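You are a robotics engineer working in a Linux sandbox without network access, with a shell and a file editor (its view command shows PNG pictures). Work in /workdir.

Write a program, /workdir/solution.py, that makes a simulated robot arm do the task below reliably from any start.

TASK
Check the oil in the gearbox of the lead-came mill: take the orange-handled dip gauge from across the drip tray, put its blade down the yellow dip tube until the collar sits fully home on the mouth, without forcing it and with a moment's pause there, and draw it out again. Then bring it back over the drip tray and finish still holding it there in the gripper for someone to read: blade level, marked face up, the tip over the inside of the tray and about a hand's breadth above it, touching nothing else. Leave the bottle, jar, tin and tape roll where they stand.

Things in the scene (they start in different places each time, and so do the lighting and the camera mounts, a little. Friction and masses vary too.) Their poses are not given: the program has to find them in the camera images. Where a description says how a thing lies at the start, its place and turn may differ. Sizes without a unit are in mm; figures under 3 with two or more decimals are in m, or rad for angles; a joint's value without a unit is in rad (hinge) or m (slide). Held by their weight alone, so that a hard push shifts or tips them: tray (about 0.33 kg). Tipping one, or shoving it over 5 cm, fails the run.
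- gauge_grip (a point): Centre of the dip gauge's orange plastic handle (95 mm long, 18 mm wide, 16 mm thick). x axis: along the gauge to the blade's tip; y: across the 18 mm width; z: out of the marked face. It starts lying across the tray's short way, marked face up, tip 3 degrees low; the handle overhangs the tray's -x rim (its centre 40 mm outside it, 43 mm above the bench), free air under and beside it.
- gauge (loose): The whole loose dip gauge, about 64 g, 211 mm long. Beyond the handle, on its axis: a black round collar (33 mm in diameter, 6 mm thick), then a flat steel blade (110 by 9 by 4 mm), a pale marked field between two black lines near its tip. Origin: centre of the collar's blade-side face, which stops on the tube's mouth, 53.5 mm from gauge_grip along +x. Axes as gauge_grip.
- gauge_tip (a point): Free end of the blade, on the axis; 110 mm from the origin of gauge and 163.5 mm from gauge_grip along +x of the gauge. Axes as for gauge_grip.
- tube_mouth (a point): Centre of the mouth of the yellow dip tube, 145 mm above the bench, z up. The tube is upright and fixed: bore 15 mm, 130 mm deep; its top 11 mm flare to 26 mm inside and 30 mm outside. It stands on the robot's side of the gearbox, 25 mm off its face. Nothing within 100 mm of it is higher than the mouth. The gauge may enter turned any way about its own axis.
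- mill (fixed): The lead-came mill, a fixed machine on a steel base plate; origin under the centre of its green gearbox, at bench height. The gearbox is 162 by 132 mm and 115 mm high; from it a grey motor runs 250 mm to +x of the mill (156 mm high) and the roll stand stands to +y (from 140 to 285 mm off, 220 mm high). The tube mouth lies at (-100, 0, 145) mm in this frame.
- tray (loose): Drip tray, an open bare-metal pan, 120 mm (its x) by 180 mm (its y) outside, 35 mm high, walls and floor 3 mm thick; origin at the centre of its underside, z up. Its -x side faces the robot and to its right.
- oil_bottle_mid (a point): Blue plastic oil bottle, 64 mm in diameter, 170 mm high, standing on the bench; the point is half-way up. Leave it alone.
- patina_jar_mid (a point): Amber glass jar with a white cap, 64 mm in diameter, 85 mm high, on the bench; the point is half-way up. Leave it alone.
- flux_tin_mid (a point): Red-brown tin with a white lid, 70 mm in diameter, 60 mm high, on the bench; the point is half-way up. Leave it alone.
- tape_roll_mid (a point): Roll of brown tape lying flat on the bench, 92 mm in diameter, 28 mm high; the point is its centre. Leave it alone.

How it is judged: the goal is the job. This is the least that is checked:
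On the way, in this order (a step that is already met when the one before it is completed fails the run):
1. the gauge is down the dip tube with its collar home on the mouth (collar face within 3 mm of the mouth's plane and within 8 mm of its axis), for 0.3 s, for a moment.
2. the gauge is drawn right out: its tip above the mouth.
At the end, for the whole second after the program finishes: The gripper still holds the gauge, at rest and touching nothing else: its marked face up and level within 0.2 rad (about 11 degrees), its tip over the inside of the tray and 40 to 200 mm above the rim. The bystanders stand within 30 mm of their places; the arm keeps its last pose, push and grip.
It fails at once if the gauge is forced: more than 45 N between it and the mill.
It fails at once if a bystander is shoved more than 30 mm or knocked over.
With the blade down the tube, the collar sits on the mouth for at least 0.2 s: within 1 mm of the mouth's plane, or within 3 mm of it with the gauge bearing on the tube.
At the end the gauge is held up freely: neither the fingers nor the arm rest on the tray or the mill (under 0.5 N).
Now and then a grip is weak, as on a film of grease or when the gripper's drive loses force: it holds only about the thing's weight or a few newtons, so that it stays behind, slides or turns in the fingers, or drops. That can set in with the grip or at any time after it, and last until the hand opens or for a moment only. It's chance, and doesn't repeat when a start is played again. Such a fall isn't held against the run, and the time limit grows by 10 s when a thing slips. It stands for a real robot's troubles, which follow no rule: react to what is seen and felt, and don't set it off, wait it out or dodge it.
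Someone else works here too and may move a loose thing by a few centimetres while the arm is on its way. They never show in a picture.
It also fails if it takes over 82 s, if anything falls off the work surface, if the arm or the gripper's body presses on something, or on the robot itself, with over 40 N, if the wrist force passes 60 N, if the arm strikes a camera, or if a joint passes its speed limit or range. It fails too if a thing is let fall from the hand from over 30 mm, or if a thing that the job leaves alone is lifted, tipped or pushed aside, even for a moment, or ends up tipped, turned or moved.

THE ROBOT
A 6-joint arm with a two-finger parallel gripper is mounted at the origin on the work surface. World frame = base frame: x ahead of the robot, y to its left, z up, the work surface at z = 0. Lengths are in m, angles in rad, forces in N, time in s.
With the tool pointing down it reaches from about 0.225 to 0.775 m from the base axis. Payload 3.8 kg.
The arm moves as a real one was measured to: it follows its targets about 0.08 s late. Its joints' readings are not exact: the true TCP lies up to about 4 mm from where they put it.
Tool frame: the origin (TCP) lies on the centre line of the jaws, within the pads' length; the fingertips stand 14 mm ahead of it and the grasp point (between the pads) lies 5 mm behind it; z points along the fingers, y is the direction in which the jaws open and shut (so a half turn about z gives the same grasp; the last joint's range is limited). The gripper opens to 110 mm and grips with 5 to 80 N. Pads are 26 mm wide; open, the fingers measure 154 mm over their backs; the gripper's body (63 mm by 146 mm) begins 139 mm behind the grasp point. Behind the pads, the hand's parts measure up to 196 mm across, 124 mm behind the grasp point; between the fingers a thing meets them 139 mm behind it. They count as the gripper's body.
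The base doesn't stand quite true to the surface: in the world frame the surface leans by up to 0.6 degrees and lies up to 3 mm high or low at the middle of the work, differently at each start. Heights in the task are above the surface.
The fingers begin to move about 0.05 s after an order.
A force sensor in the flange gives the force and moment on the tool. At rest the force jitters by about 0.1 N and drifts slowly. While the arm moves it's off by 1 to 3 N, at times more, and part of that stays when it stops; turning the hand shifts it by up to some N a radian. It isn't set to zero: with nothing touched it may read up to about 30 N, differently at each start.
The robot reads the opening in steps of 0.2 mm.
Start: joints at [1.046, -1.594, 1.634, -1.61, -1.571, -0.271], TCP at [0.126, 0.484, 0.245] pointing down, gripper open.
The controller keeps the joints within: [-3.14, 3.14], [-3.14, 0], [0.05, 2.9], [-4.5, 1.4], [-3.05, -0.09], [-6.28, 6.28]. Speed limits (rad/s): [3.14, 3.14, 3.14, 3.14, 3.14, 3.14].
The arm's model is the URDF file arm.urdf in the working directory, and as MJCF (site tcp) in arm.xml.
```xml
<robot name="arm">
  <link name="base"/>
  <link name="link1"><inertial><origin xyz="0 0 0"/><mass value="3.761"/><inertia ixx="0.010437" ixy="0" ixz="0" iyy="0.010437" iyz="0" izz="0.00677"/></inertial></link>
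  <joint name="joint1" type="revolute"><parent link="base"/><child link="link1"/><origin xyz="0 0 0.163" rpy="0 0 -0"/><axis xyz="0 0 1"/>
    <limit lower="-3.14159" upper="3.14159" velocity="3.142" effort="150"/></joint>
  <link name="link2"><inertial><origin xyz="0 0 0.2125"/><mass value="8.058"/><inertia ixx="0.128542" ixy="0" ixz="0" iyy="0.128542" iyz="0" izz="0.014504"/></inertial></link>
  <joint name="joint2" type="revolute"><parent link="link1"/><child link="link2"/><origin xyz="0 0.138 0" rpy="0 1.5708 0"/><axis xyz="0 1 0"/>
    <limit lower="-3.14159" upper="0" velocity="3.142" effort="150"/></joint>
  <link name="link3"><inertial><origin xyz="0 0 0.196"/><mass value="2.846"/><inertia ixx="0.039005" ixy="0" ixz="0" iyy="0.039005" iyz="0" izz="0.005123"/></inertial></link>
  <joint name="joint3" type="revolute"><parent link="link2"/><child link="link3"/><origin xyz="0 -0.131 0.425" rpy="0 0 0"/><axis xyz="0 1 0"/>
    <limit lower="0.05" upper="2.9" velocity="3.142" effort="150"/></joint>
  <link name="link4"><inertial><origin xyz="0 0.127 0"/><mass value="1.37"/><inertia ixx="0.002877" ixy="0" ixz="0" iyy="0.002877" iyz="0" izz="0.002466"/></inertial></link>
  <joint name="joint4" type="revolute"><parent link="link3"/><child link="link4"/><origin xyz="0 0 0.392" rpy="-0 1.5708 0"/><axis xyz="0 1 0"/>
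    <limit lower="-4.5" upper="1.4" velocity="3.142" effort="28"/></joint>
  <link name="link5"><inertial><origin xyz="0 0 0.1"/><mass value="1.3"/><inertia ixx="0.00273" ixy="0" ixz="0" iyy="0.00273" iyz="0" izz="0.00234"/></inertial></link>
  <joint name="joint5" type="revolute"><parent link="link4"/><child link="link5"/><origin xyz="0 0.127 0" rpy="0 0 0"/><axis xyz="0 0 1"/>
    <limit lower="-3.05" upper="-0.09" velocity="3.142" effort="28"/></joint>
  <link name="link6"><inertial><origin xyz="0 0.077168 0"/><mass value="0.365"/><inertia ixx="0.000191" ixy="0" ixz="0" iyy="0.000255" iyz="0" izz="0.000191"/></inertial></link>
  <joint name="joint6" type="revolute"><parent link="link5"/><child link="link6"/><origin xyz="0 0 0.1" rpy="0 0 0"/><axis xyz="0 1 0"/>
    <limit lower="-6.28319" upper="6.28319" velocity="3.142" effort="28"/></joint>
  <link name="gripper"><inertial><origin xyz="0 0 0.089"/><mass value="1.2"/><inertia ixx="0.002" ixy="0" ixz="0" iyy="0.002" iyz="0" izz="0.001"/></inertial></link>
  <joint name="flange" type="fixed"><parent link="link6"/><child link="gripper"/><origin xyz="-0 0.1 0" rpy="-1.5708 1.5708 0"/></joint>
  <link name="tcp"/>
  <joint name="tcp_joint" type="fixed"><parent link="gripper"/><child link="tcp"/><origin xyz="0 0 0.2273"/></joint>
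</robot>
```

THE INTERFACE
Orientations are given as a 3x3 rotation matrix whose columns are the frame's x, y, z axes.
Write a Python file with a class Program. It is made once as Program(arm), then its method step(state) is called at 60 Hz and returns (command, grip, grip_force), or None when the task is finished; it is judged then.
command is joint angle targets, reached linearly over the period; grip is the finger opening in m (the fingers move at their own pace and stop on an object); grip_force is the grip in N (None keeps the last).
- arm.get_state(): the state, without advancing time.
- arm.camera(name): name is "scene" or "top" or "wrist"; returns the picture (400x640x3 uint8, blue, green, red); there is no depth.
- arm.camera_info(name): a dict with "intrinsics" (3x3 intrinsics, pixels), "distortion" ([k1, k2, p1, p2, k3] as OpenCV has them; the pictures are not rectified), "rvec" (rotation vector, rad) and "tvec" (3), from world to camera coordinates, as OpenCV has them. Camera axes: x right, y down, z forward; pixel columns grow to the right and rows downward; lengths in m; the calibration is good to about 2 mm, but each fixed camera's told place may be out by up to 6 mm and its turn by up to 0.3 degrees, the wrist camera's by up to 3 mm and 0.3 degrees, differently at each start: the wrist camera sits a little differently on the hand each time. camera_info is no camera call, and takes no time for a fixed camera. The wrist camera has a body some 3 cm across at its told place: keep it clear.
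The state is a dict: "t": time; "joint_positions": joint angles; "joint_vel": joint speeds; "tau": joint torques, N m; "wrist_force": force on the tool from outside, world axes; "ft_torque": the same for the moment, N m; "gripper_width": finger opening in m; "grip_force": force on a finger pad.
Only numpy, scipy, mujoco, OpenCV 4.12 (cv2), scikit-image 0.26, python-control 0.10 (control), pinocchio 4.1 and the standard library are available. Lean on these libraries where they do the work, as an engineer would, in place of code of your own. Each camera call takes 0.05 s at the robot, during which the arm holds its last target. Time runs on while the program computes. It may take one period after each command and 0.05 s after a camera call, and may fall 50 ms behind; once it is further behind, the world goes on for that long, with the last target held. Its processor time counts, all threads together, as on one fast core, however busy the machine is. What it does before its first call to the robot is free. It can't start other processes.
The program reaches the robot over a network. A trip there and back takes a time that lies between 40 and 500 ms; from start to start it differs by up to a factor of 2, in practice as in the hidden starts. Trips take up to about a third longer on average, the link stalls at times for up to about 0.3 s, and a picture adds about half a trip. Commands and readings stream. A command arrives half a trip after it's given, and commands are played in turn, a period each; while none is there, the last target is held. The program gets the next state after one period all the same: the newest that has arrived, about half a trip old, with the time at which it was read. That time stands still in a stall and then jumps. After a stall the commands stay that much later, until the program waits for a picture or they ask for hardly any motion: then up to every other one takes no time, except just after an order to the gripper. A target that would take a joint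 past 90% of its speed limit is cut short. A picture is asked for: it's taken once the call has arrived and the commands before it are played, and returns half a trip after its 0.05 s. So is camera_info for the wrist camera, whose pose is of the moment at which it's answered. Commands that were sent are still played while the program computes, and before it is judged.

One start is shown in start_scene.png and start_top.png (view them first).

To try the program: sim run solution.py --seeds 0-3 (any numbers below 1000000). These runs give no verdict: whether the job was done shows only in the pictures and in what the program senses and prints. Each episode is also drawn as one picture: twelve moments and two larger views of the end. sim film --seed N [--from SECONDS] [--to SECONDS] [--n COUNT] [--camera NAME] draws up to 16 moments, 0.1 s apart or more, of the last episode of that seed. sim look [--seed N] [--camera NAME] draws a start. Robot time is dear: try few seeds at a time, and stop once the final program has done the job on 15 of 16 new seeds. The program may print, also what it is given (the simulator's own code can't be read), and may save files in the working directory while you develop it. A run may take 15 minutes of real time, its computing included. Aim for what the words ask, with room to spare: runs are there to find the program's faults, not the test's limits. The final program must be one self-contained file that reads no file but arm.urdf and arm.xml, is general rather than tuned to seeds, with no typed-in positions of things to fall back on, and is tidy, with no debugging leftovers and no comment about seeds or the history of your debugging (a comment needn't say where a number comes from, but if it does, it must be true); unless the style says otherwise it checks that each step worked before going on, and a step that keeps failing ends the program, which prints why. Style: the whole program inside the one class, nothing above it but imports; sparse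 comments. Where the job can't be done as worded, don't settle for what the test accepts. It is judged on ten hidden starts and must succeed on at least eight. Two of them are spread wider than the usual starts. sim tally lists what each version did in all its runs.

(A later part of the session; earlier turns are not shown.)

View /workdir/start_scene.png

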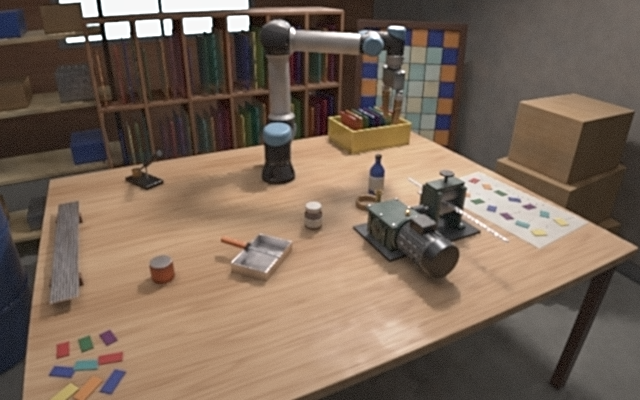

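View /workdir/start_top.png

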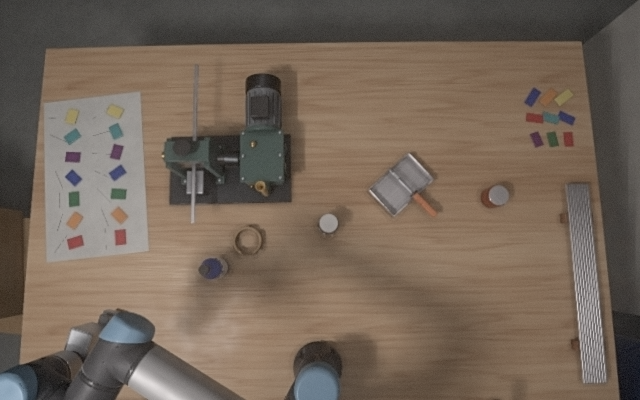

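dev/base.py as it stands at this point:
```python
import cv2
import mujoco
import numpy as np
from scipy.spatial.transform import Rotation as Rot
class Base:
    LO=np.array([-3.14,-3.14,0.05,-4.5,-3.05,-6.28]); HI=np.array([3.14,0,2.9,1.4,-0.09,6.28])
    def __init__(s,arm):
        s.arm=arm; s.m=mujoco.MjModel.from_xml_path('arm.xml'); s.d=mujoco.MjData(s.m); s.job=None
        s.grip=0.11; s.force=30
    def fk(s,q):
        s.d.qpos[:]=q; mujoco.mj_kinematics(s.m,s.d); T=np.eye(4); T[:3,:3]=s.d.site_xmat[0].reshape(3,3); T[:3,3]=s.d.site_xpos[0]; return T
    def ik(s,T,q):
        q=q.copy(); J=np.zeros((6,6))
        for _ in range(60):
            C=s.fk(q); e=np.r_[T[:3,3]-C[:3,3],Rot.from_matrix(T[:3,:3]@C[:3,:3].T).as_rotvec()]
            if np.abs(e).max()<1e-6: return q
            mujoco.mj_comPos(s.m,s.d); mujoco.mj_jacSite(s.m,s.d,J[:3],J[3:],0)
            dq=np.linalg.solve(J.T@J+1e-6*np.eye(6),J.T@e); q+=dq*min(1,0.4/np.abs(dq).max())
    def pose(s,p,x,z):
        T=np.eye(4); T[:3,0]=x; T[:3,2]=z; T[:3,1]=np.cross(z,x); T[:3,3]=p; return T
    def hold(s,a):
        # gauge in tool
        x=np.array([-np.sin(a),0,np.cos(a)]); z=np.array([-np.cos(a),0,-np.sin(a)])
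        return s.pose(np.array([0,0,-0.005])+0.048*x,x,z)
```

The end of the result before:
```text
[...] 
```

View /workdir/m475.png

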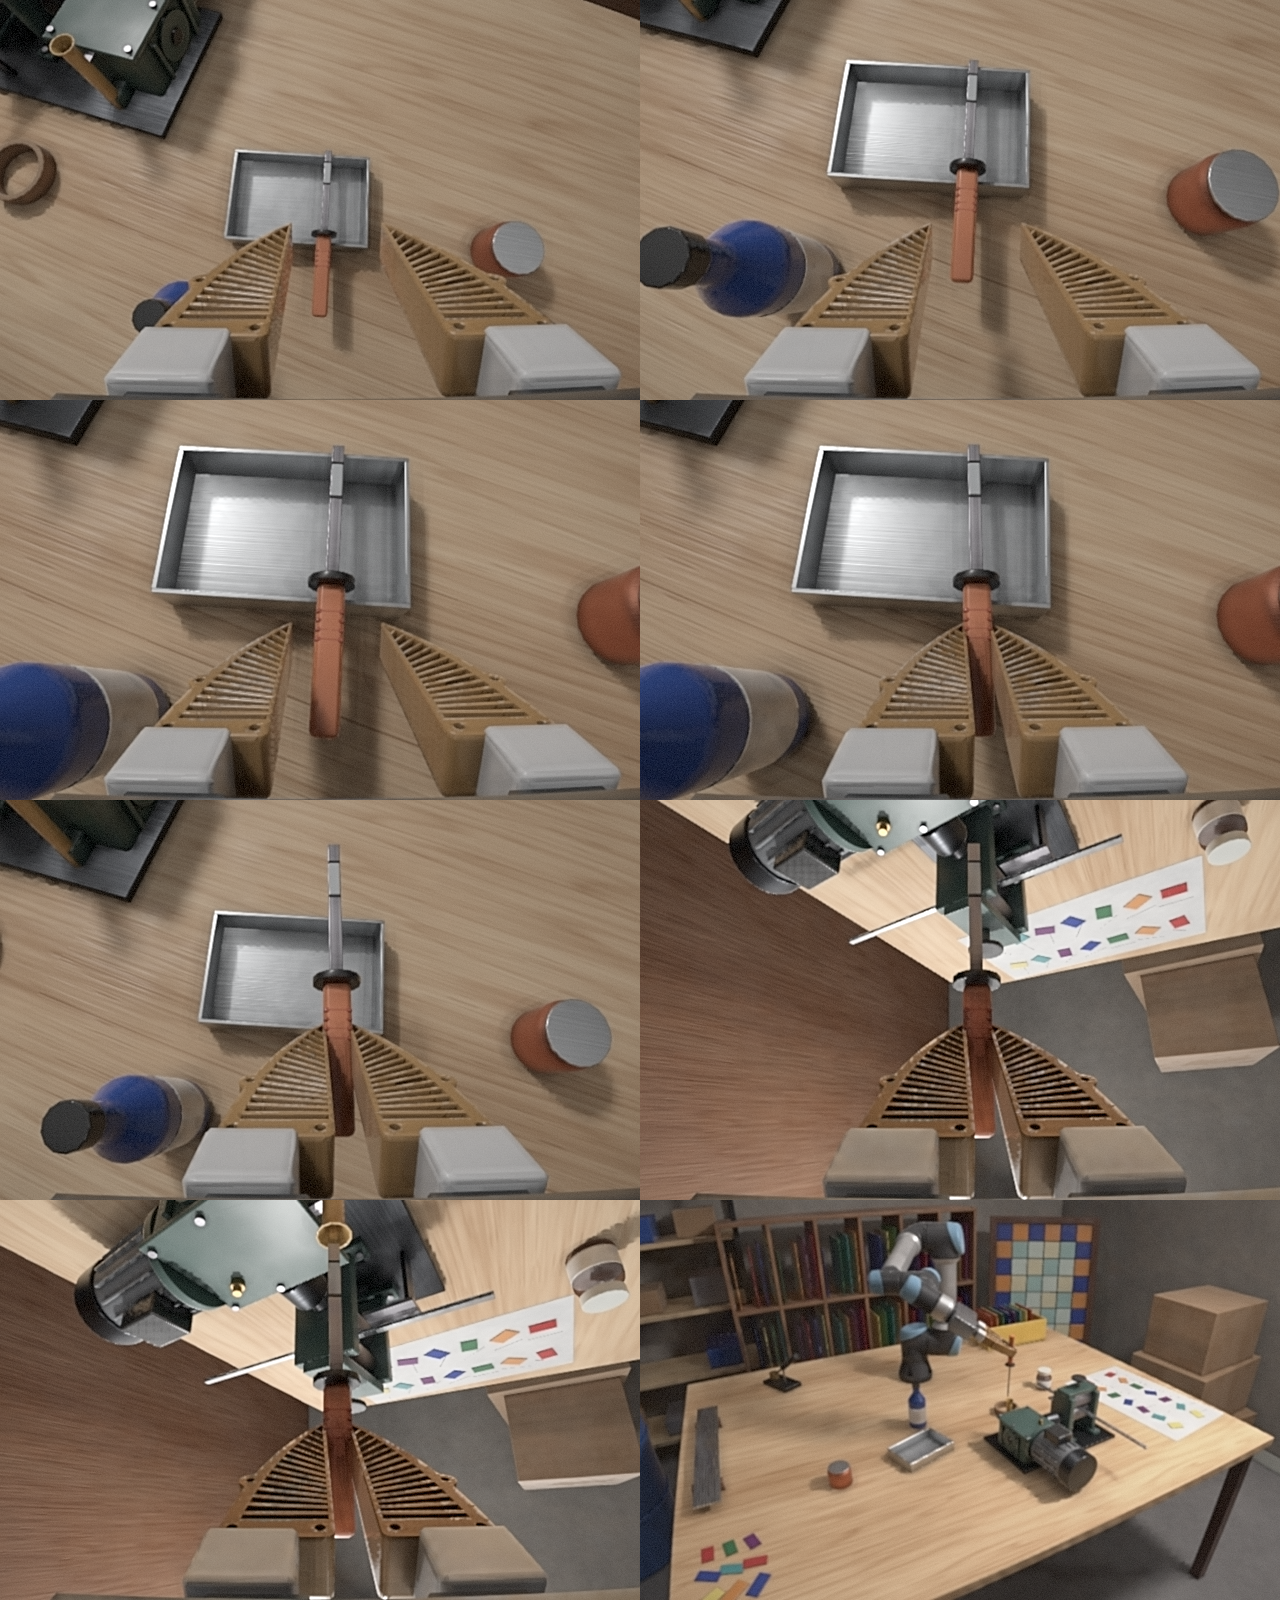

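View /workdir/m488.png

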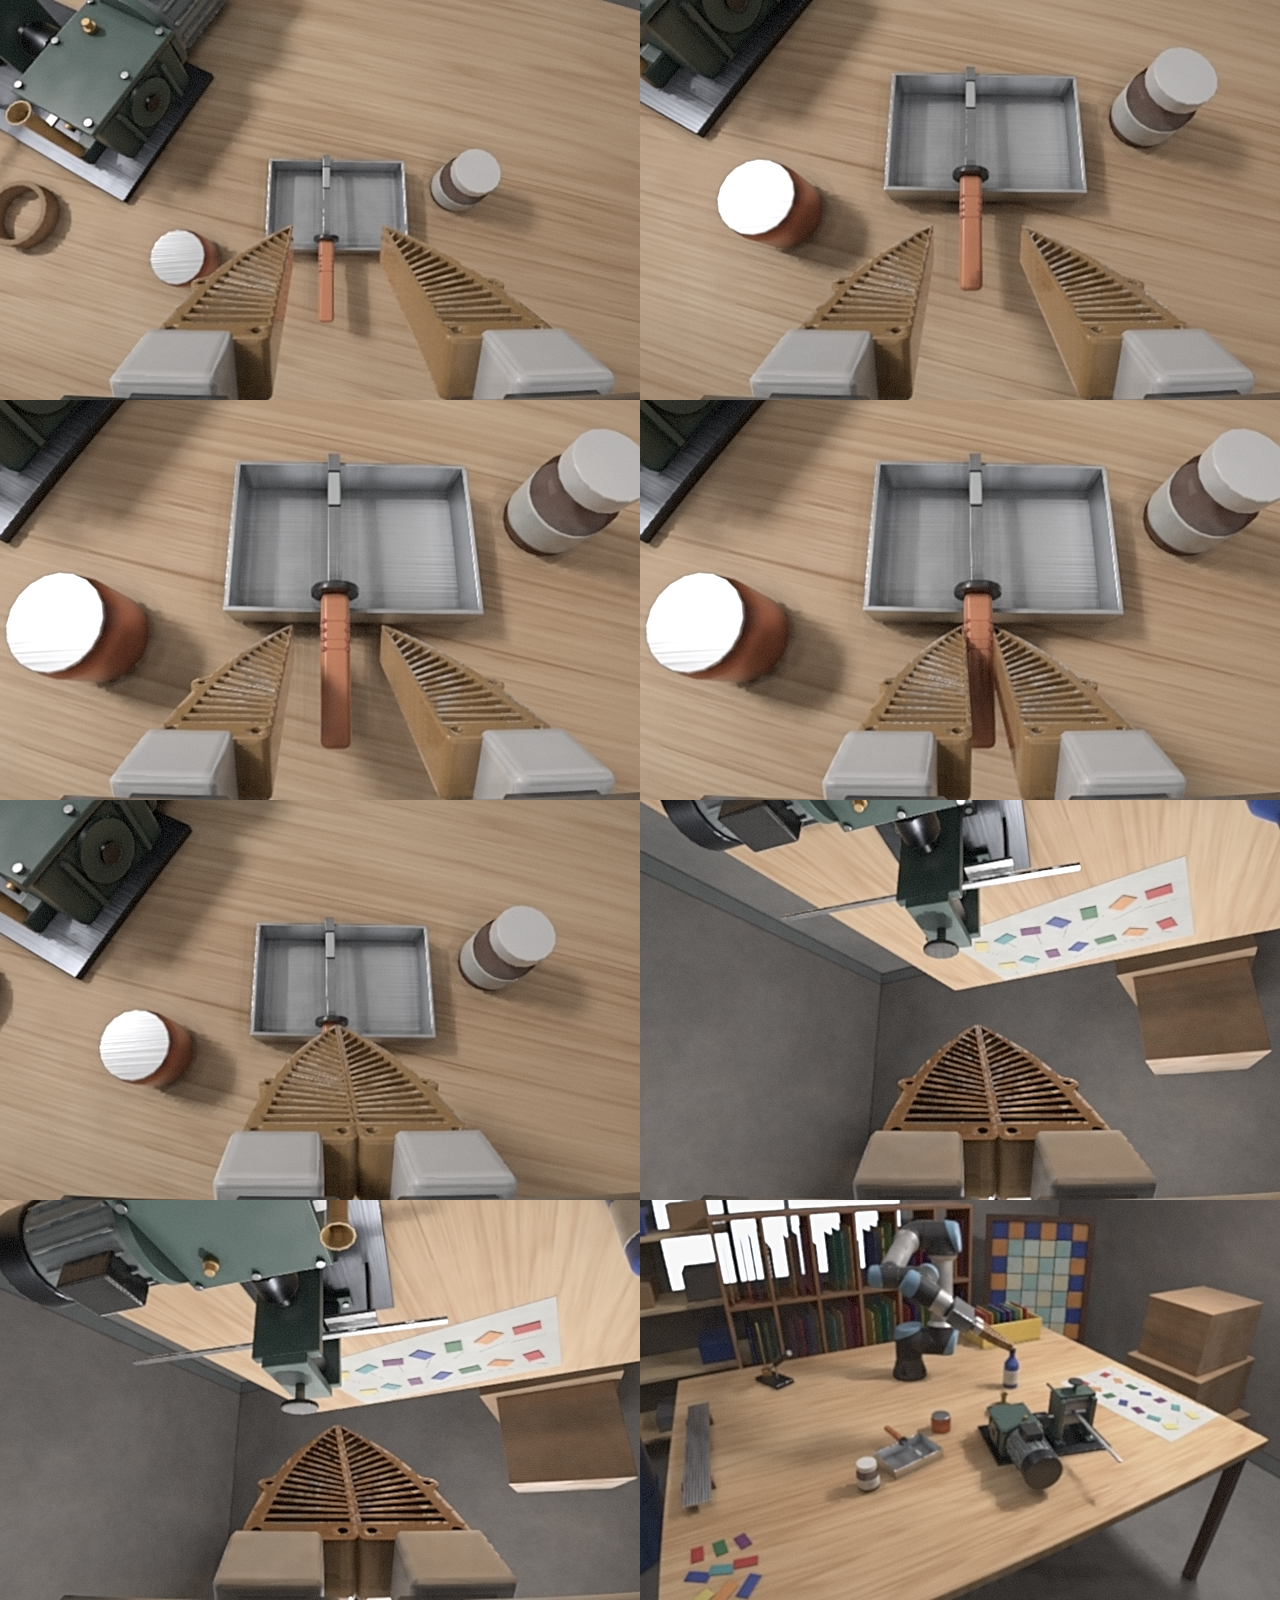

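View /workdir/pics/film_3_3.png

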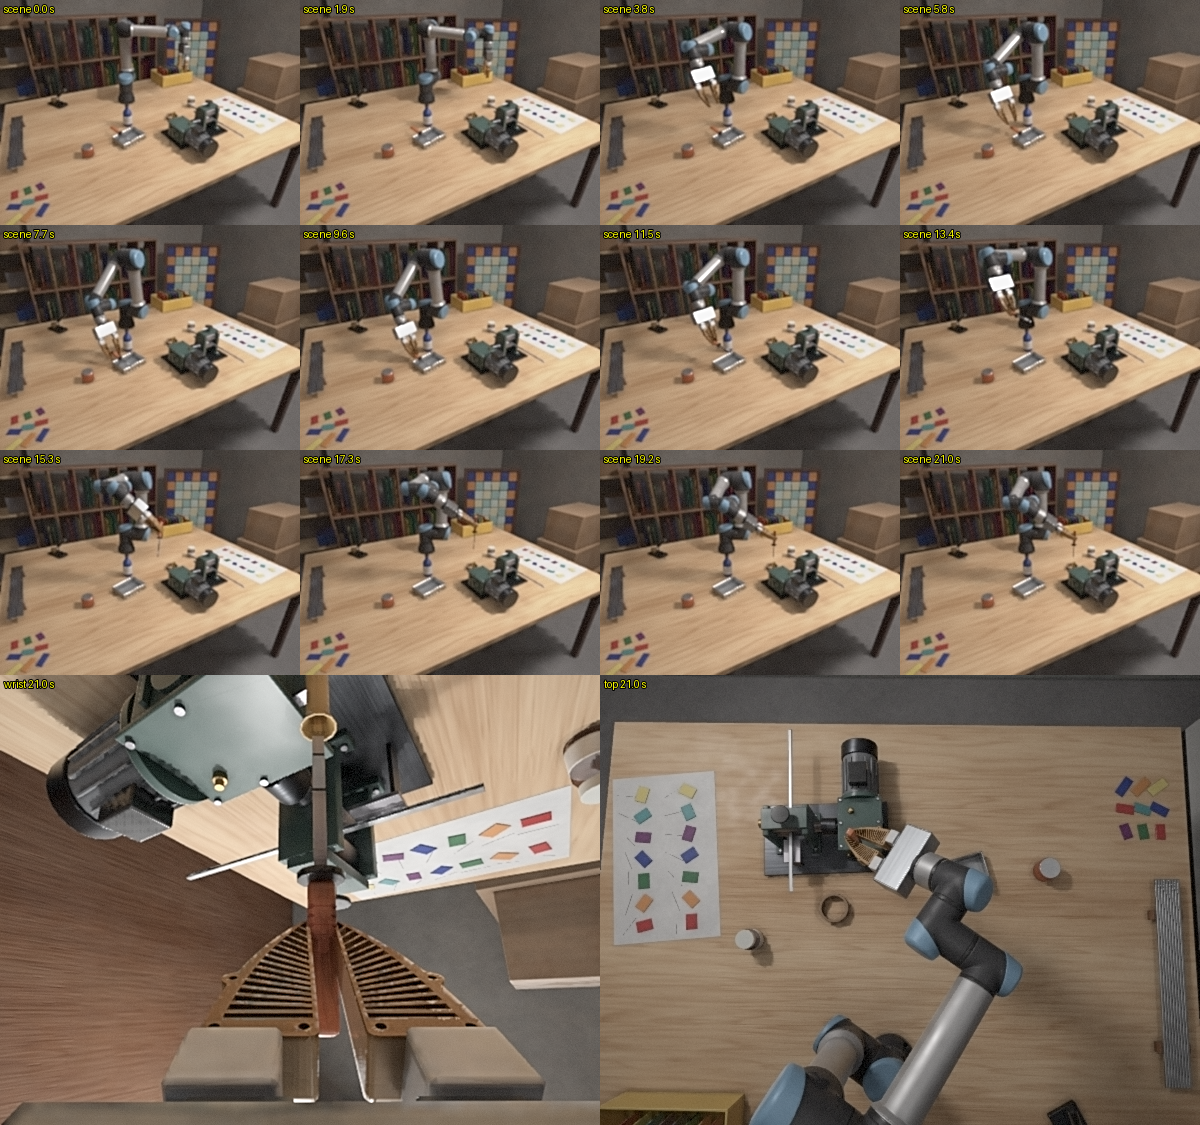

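```bash
cd /workdir; python -c "
import pickle,cv2,numpy as np
o=[]
sh,log=pickle.load(open(f'dev/probe_475.pkl','rb')); w={x[0]:x[2] for x in sh if x[1]=='wrist'}
for k in ('at','lift','over','near'): o.append(w[k][0:360,295:380])
sh,log=pickle.load(open(f'dev/probe_488.pkl','rb')); w={x[0]:x[2] for x in sh if x[1]=='wrist'}
for k in ('at','near'): o.append(w[k][0:360,295:380])
cv2.imwrite('m.png',cv2.resize(np.hstack(o),None,fx=3.5,fy=3.5,interpolation=cv2.INTER_CUBIC))
"
```

View /workdir/m.png

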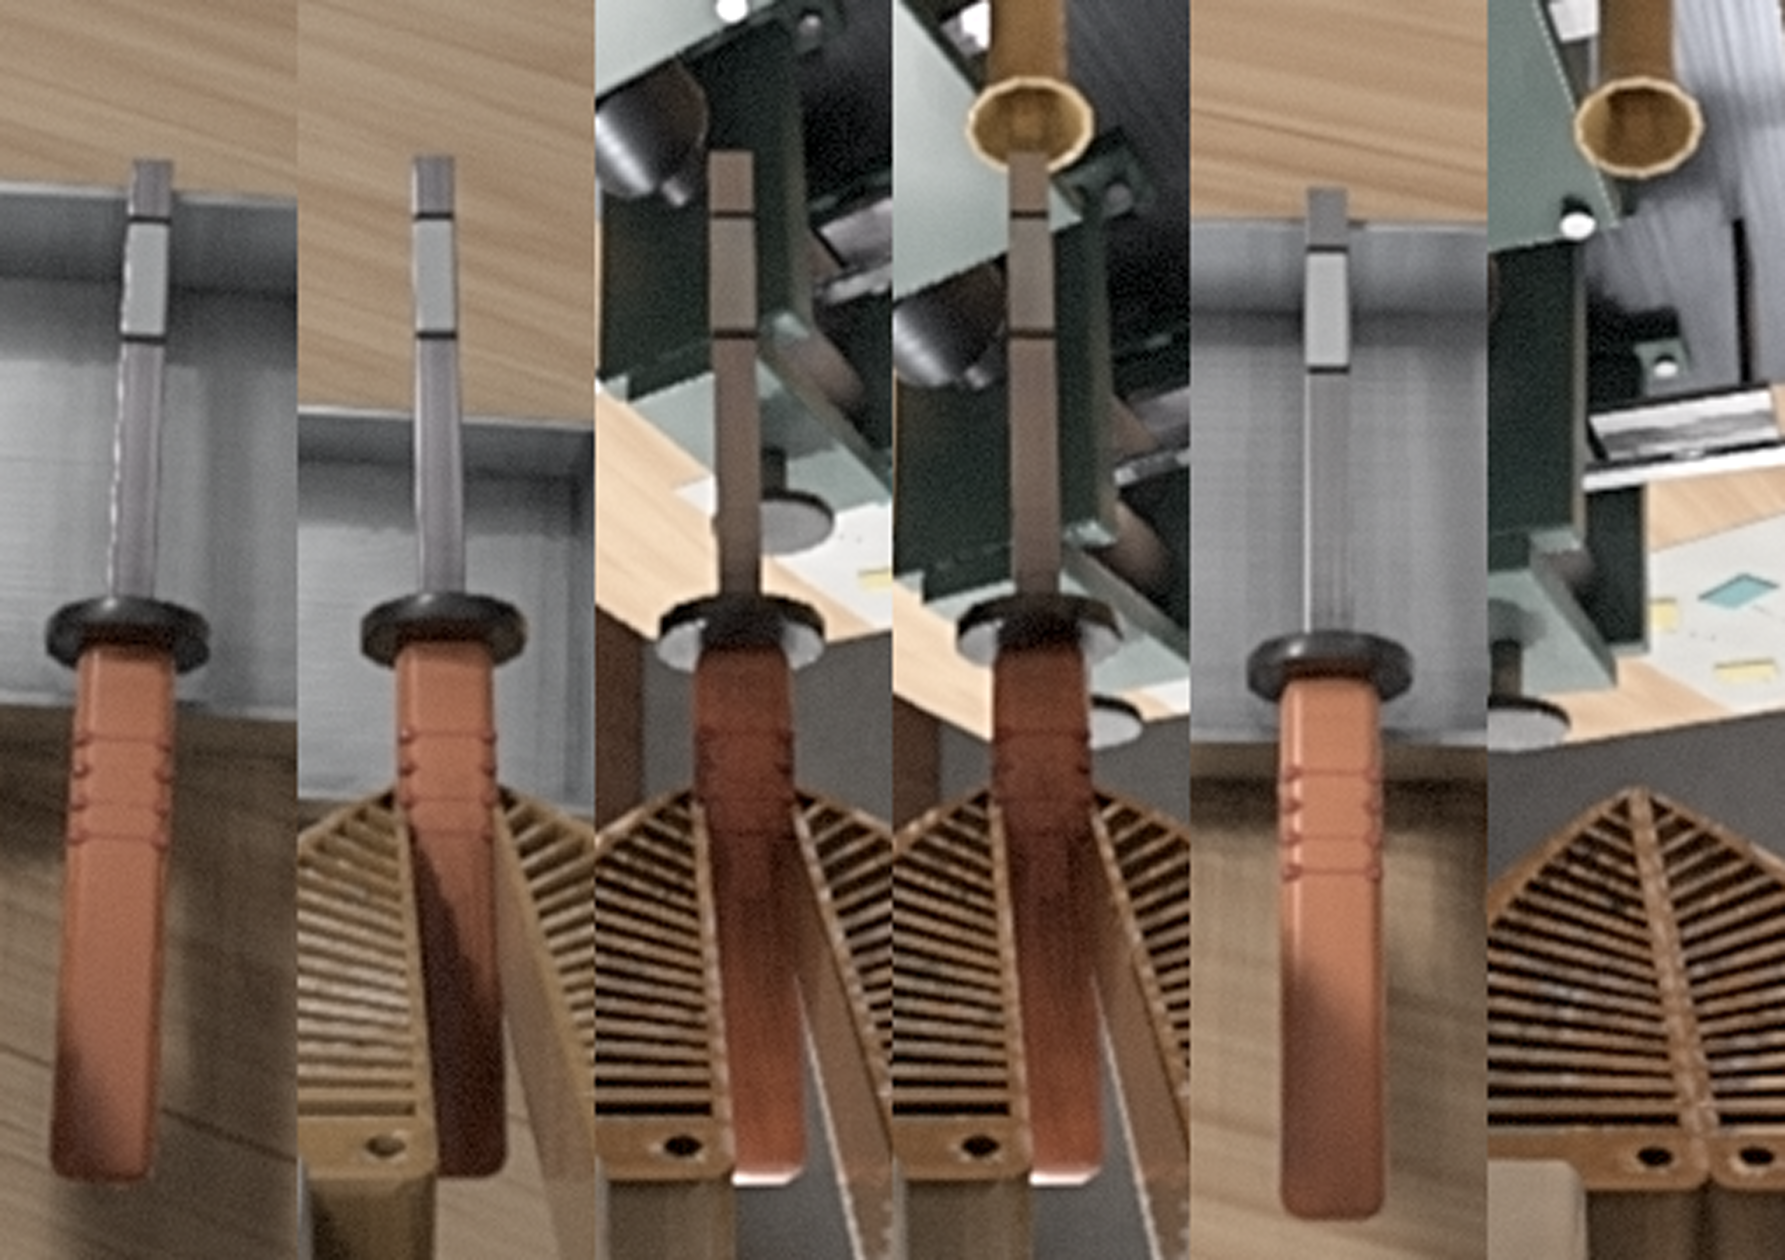

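```bash
cd /workdir; cat > dev/vis.py <<'E'
import itertools
from types import SimpleNamespace
import cv2
import numpy as np
from scipy.spatial import ConvexHull
from scipy.spatial.transform import Rotation
class V:
    MARKS=(0.069,0.095)
    def __init__(self):
        r=0.0025
        ball=np.array([v for v in itertools.product((-1,0,1),repeat=3) if any(v)],float); ball/=np.linalg.norm(ball,axis=1)[:,None]
        handle=(self.box((-0.101+r,-0.006-r),(-0.009+r,0.009-r),(-0.008+r,0.008-r))[:,None]+r*ball).reshape(-1,3)
        a=np.arange(24)*np.pi/12
        collar=np.array([(x,0.0165*np.cos(t),0.0165*np.sin(t)) for x in (-0.006,0) for t in a])
        self.parts=[self.solid(p) for p in (handle,collar,self.box((0,0.11),(-0.0045,0.0045),(-0.002,0.002)))]
    @staticmethod
    def box(*spans): return np.array(list(itertools.product(*spans)),float)
    @staticmethod
    def solid(points):
        hull=ConvexHull(points); return points[hull.vertices],np.unique(hull.equations.round(7),axis=0)
    @staticmethod
    def apply(T,p): return p@T[:3,:3].T+T[:3,3]
    def view(self,im,info,tool=None,width=None):
        K=info['intrinsics']; im=cv2.undistort(im,K,info['distortion'])
        C=np.eye(4); C[:3,:3]=cv2.Rodrigues(info['rvec'])[0]; C[:3,3]=info['tvec']
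        f=im.astype(np.float32); log=np.log(cv2.GaussianBlur(f,(0,0),0.8)+4)
        return SimpleNamespace(raw=im,K=K,pose=np.linalg.inv(C),log=np.log(cv2.GaussianBlur(f,(0,0),0.6)+25),red=log[...,2]-log[...,1],yellow=log[...,1]-log[...,0],tool=tool,width=width)
    def project(self,v,p):
        c=(p-v.pose[:3,3])@v.pose[:3,:3]
        return c[...,:2]/np.maximum(c[...,2:],0.01)*v.K[0,0]+v.K[:2,2]
    def fingers(self,width):
        out=[]
        for s in (-1,1):
            tip=self.box((-0.007,0.007),(0,0.004),(0.014,)); root=self.box((-0.015,0.015),(0,0.040),(-0.075,-0.14))
            out.append(self.solid((np.vstack([tip,root])+[0,width/2,0])*[1,s,1]))
        return out
    @staticmethod
    def hidden(p,eye,planes):
        a=p@planes[:,:3].T+planes[:,3]; b=planes[:,:3]@eye+planes[:,3]
        t=a/(a-b+1e-12)
        enter=np.where(b<a,t,0).max(1).clip(0); leave=np.where(b>a,t,1).min(1).clip(None,1)
        return leave-enter>0.002
    def contour(self,v,G,marks=True):
        eye=self.apply(np.linalg.inv(G),v.pose[:3,3]); P,N,kind=[],[],[]
        for i,(pts,_) in enumerate(self.parts):
            px=self.project(v,self.apply(G,pts)); k=cv2.convexHull(px.astype(np.float32),returnPoints=False)[:,0]; k=np.r_[k,k[0]]
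            d=np.diff(px[k],axis=0); L=np.hypot(*d.T)+1e-9
            w=L/np.where(L>30,5,2); s=np.r_[0,np.cumsum(w)]
            u=np.arange(0.5,min(s[-1],400)); j=np.searchsorted(s,u)-1; t=((u-s[j])/w[j])[:,None]
            p=pts[k[j]]*(1-t)+pts[k[j+1]]*t; n=d[j][:,::-1]*[1,-1]/L[j,None]
            P.append(p);N.append(n);kind.append(np.full(len(p),i))
        if marks and eye[2]>0.25*np.linalg.norm(eye-[0.08,0,0]):
            p=self.box(self.MARKS,np.linspace(-0.003,0.003,7),(0.002,))
            d=self.project(v,self.apply(G,p+[0,1e-3,0]))-self.project(v,self.apply(G,p))
            P.append(p);N.append(d[:,::-1]*[1,-1]/np.hypot(*d.T)[:,None]);kind.append(np.full(len(p),3))
        P,N,kind=np.vstack(P),np.vstack(N),np.concatenate(kind)
        keep=np.ones(len(P),bool)
        for i,(_,planes) in enumerate(self.parts): keep&=(np.minimum(kind,2)==i)|~self.hidden(P,eye,planes)
        inv=np.linalg.inv(v.tool)
        for _,planes in self.fingers(v.width): keep&=~self.hidden(self.apply(inv@G,P),self.apply(inv,v.pose[:3,3]),planes)
        px=self.project(v,self.apply(G,P)); keep&=((px>4)&(px<[635,395])).all(1)
        return P[keep],N[keep],kind[keep]
    def search(self,v,px,n,ridge,reach):
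        s=np.arange(-reach-2,reach+2.01,0.5)
        g=(px[:,None]+s[:,None]*n[:,None]).astype(np.float32)
        prof=cv2.remap(v.log,g,None,cv2.INTER_LINEAR,borderMode=cv2.BORDER_REPLICATE)
        d=prof[:,5:-3]-prof[:,3:-5]; m=d.mean(2,keepdims=True)
        edge=np.sqrt(m[...,0]**2+4*((d-m)**2).sum(2))
        grey=prof.mean(2); line=ridge[:,None]*(grey[:,4:-4]-(grey[:,:-8]+grey[:,8:])/2)
        r=np.where(ridge[:,None]!=0,line,edge); s=s[4:-4]
        peak=(r[:,1:-1]>=r[:,:-2])&(r[:,1:-1]>r[:,2:])
        val=np.where(peak,np.sqrt(r[:,1:-1].clip(0,0.5))*np.exp(-0.7*(s[1:-1]/reach)**2),0)
        j=val.argmax(1)+1; i=np.arange(len(px)); a,b,c=r[i,j-1],r[i,j],r[i,j+1]
        return s[j]+0.25*((a-c)/(a-2*b+c-1e-9)).clip(-1,1),np.where(val.max(1)>0,((b-0.02)/0.1).clip(0,1),0)
    @staticmethod
    def nudge(T,d):
        D=np.eye(4); D[:3,:3]=Rotation.from_rotvec(d[3:]).as_matrix(); D[:3,3]=d[:3]; return T@D
    def fit(self,views,T,sigma,contour,reaches=(8,6,4,3,2,2)):
        x=np.zeros(6); prior=np.diag(1/np.square(sigma))
        for reach in reaches:
            G=self.nudge(T,x); J,e,w,kinds=[],[],[],[]
            for v in views:
                P,N,kind=contour(v,G)
                if not len(P): continue
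                px=self.project(v,self.apply(G,P))
                off,conf=self.search(v,px,N,(kind==4)*1.0-(kind==3),reach)
                J.append(np.stack([((self.project(v,self.apply(self.nudge(T,x+d),P))-px)*N).sum(1)/1e-5 for d in 1e-5*np.eye(6)],1)); e.append(off); w.append(conf); kinds.append(kind)
            J,e,w,kinds=np.vstack(J),np.concatenate(e),np.concatenate(w),np.concatenate(kinds)
            dx=np.zeros(6)
            for c in (1,0.6,0.4,0.3):
                k=w/(1+((e-J@dx)/(c*reach))**2)**2
                dx=np.linalg.solve(J.T*k@J+prior,J.T@(k*e)-prior@x)
            x+=dx
        res=e-J@dx; good=w*np.exp(-0.5*(res/0.8)**2)
        return self.nudge(T,x),[round(good[kinds==k].mean(),2) for k in np.unique(kinds)],(P,res,kinds)
    def rim(self,v,G):
        a=np.arange(48)*np.pi/24; P=0.0138*np.c_[np.cos(a),np.sin(a),0*a]
        px=self.project(v,self.apply(G,P)); d=np.roll(px,1,0)-np.roll(px,-1,0)
        return P,d[:,::-1]*[1,-1]/np.hypot(*d.T)[:,None],np.full(48,4)
E
cat > dev/t1.py <<'E'
import sys; sys.path.insert(0,'dev')
from vis import *; from base import Base; import pickle,time
np.set_printoptions(precision=2,suppress=True)
s=V(); b=Base(None); H=b.hold(np.radians(58)); H[:3,3]+=0.0055*H[:3,0]; o=[]
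for t in (475,488):
    sh,log=pickle.load(open(f'dev/probe_{t}.pkl','rb'))
    w={x[0]:s.view(x[2],x[3],x[5],x[6]['gripper_width']) for x in sh if x[1]=='wrist'}
    G0=w['at'].tool@H
    for k in ('high','pre','at','closed','lift','over','near')[:7 if t==475 else 4]:
        v=w[k]; ref=G0 if k in('high','pre','at') else v.tool@H
        t0=time.time(); G,sc,(P,res,kinds)=s.fit([v],ref,[.01,.01,.01,.02,.1,.1],s.contour,(12,10,8,6,4,3,2,2)); t0=time.time()-t0
        D=np.linalg.inv(ref)@G; print(t,k,D[:3,3]*1e3,np.degrees(Rotation.from_matrix(D[:3,:3]).as_rotvec()),np.array(sc),round(t0,3),np.degrees(np.arcsin(G[2,0])).round(2),(s.apply(G,np.array([-.0535,0,0]))[2]*1e3).round(1),res[kinds==3][[2,3,4,9,10,11]] if (kinds==3).sum()==14 else '')
        im=cv2.resize(v.raw,None,fx=3.5,fy=3.5,interpolation=cv2.INTER_CUBIC)
        for p in s.project(v,s.apply(G,P)): cv2.circle(im,tuple(np.round((p+.5)*3.5-.5).astype(int)),1,(0,255,0),-1)
        for pts,_ in s.fingers(v.width): cv2.polylines(im,[cv2.convexHull((s.project(v,s.apply(v.tool,pts))*3.5).astype(np.int32))],True,(255,0,0))
        if k in('pre','at','lift','near'):o.append(im[:1300,1000:1350])
    G,sc,_=s.fit([w['high'],w['pre'],w['at']],G0,[.01,.01,.01,.02,.1,.1],s.contour,(12,10,8,6,4,3,2,2)); D=np.linalg.inv(G0)@G; print('all',D[:3,3]*1e3,np.degrees(Rotation.from_matrix(D[:3,:3]).as_rotvec()),np.array(sc))
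cv2.imwrite('m.png',np.hstack(o))
E
python dev/t1.py
```

View /workdir/m.png

```text
475 high [-3.6   2.21 -6.38] [-0.01 -1.92 -3.37] [0.87 0.48 0.48 0.5 ] 0.038 -1.05 34.7 [-1.76 -1.76 -1.7  -0.08 -0.04  0.02]
475 pre [-1.87  1.59 -6.09] [-0.04 -1.58 -3.36] [0.81 0.48 0.57 0.49] 0.032 -1.39 35.2 [-1.81 -1.81 -1.31  0.2   0.03 -0.07]
475 at [-2.61  1.37 -4.34] [ 0.09 -1.37 -3.4 ] [0.75 0.47 0.57 0.48] 0.044 -1.61 37.2 [-1.91 -1.37 -0.85  0.19  0.24  0.25]
475 closed [-1.72 -1.59 -4.14] [-0.18 -1.13 -0.1 ] [0.76 0.46 0.58 0.5 ] 0.041 -1.85 37.6 [-0.92 -1.18 -0.72 -0.01  0.02  0.07]
475 lift [-1.81 -1.75 -4.15] [-0.07 -1.12  0.02] [0.77 0.47 0.64 0.5 ] 0.032 -1.87 137.5 [-1.4  -0.69 -1.24  0.04  0.05  0.05]
475 over [-3.11 -1.85 -1.31] [-0.38 -2.05 -0.04] [0.71 0.54 0.78 0.  ] 0.043 -87.95 406.0 [ 0.08 -1.73 -1.72 -1.73 -1.73 -1.72]
475 near [-3.08 -1.72 -0.82] [ 0.14 -1.56 -0.05] [0.65 0.45 0.81 0.  ] 0.044 -88.43 321.0 [ 0.21 -0.46  0.39 -1.83 -1.83 -1.83]
all [-2.51  1.56 -4.64] [-0.14 -1.34 -3.41] [0.72 0.44 0.53 0.4 ]
488 high [-9.27 -0.46 -7.37] [ 0.23 -0.85 -0.5 ] [0.78 0.58 0.51 0.5 ] 0.028 -2.13 35.0 [-1.73 -1.73 -1.73  0.06  0.06  0.05]
488 pre [-8.13 -0.8  -6.4 ] [ 0.16 -0.85 -0.66] [0.78 0.54 0.44 0.49] 0.033 -2.14 36.0 [-1.3  -0.67 -1.28  0.14  0.11  0.11]
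488 at [ 0.79 -0.64 -3.33] [-0.14 -3.23 -0.47] [0.62 0.04 0.49 0.21] 0.034 0.25 36.3 [ 0.13 -0.4  -1.39  0.17  0.06 -0.15]
488 closed [ 0.42 -2.27 -1.76] [-0.04 -2.57 -0.12] [0.54 0.05 0.49 0.24] 0.032 -0.41 38.5 [-1.47  1.57  0.55  0.01  0.02 -0.02]
all [-9.46 -0.39  0.04] [ 0.09 -7.19 -0.28] [0.76 0.53 0.43 0.  ]
```

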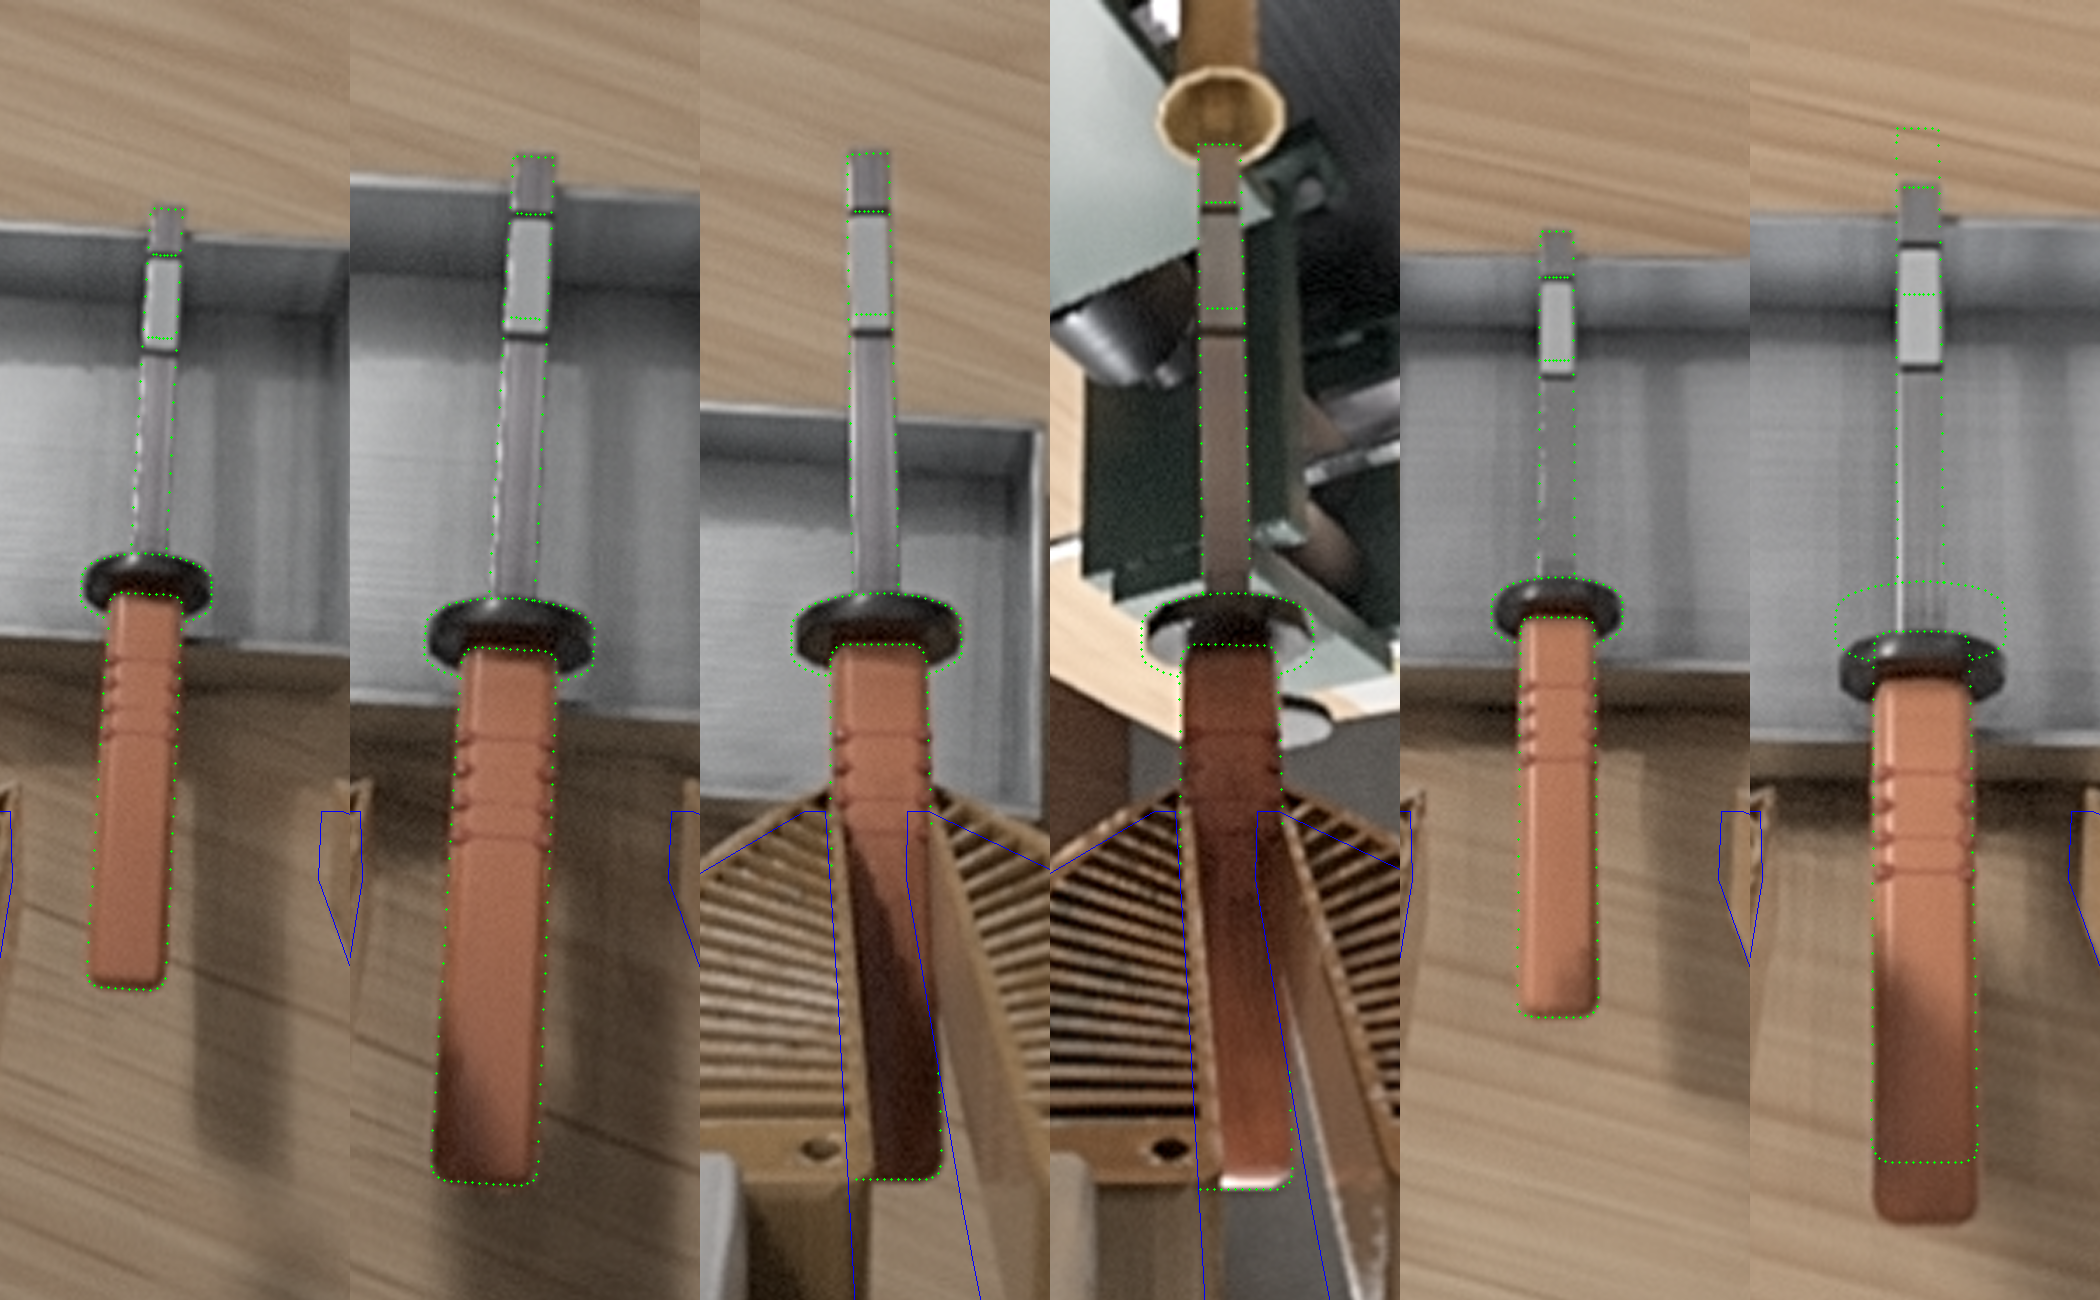

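```bash
cd /workdir; python - <<'E'
s=open('dev/vis.py').read()
s=s.replace("0.069,0.095","0.065,0.095").replace("log=np.log(cv2.GaussianBlur(f,(0,0),0.6)+25)","log=cv2.GaussianBlur(f,(0,0),0.6)")
s=s.replace("        d=prof[:,5:-3]","        prof=prof/(prof.mean((1,2),keepdims=True)+25)\n        d=prof[:,5:-3]")
s=s.replace("keep=np.ones(len(P),bool)","keep=(kind==1)|(np.abs(P[:,0]+0.003)>0.008)").replace("(-0.007,0.007),(0,0.004)","(-0.013,0.013),(0,0.003)").replace("(-0.015,0.015)","(-0.013,0.013)")
open('dev/vis.py','w').write(s)
s=open('dev/t1.py').read()
s=s.replace("    G0=w['at'].tool@H","    H=s.nudge(H,[-.007*(t==488),0,-.002,0,0,0]); G0=w['at'].tool@H")
s=s.replace("cv2.imwrite('m.png'","""    v=w['near']; M=np.eye(4); M[:3,3]=[0.566,0.115,0.145] if t==488 else [.599,.09,.145]
    for vs in (['near'],['high'],['near','high']):
        G,sc,(P,res,kinds)=s.fit([w[k] for k in vs],M,[.01,.01,.01,1e-5,1e-5,1e-5],s.rim,(12,10,8,6,4,3,2,2)); print(vs,G[:3,3]*1e3,sc,res.mean(),res.std())
cv2.imwrite('m.png'""")
open('dev/t1.py','w').write(s)
E
python dev/t1.py
```

```text
475 high [-3.58  2.19 -3.69] [-0.01 -1.17 -3.35] [0.86 0.62 0.46 0.88] 0.039 -1.81 36.1 [ 0.57  0.56  0.55 -0.29 -0.18 -0.08]
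475 pre [-2.14  1.64 -3.37] [-0.1  -1.21 -3.39] [0.86 0.59 0.59 0.88] 0.089 -1.76 36.3 [ 0.8   0.48  0.28 -0.01 -0.18 -0.28]
475 at [-1.24  1.19 -4.92] [-0.04 -1.7  -3.43] [0.74 0.69 0.56 0.92] 0.034 -1.27 34.3 [ 0.48  0.46  0.45 -0.14 -0.12 -0.1 ]
475 closed [-1.77 -1.64 -2.24] [-0.12 -1.03 -0.03] [0.81 0.54 0.59 0.91] 0.051 -1.95 37.6 [ 0.43  0.48  0.44 -0.18 -0.17 -0.15]
475 lift [-2.11 -1.97 -1.7 ] [-0.09 -0.86 -0.02] [0.83 0.57 0.61 0.92] 0.078 -2.13 138.2 [ 0.45  0.45  0.46 -0.15 -0.14 -0.14]
475 over [-3.04 -1.86  0.35] [-0.26 -0.47  0.01] [0.75 0.62 0.8  0.95] 0.044 -89.52 405.9 [ 0.26  0.28  0.25 -0.16 -0.17 -0.17]
475 near [-2.95 -1.86  0.37] [ 0.04 -0.3  -0.05] [0.75 0.53 0.8  0.94] 0.072 -89.68 320.9 [ 0.42  0.52  0.31 -0.19 -0.16 -0.17]
all [-2.64  1.51 -2.35] [-0.12 -1.02 -3.4 ] [0.75 0.55 0.54 0.7 ]
['near'] [599.53  96.27 141.3 ] [np.float64(0.88)] 0.0524076337635432 0.30617589805980033
['high'] [603.73  96.69 143.36] [np.float64(0.99)] -0.07853566689485628 0.10905306907363012
['near', 'high'] [599.54  96.25 141.31] [np.float64(0.51)] -0.4243405139680217 0.9183968334296856
488 high [ -0.16  -0.81 -10.24] [ 0.33 -1.95 -0.45] [0.74 0.8  0.53 0.9 ] 0.027 -1.03 27.1 [ 0.59  0.62  0.57 -0.03 -0.04 -0.04]
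488 pre [-1.36 -0.81 -2.15] [ 0.36 -0.69 -0.68] [0.76 0.64 0.45 0.82] 0.048 -2.3 36.4 [ 0.8   0.75  0.84 -0.01 -0.03 -0.01]
488 at [-1.87 -0.8  -1.48] [ 0.18 -0.39 -0.52] [0.78 0.61 0.53 0.8 ] 0.064 -2.59 37.3 [ 0.76  0.81  0.81 -0.15 -0.18 -0.19]
488 closed [-1.66 -2.55 -1.28] [ 0.08 -0.44 -0.23] [0.6  0.57 0.53 0.76] 0.035 -2.54 37.5 [ 0.94  0.94  0.91 -0.12 -0.11 -0.11]
all [-1.77 -0.72 -1.61] [ 0.32 -0.49 -0.59] [0.74 0.62 0.5  0.68]
['near'] [564.22 122.25 142.1 ] [np.float64(0.97)] -0.03538576362063808 0.19956513147053248
['high'] [567.36 114.74 143.49] [np.float64(0.65)] -0.26049509086731526 0.8115749247355295
['near', 'high'] [564.5  122.73 141.59] [np.float64(0.57)] -0.3549008079645814 0.869168369172897
```

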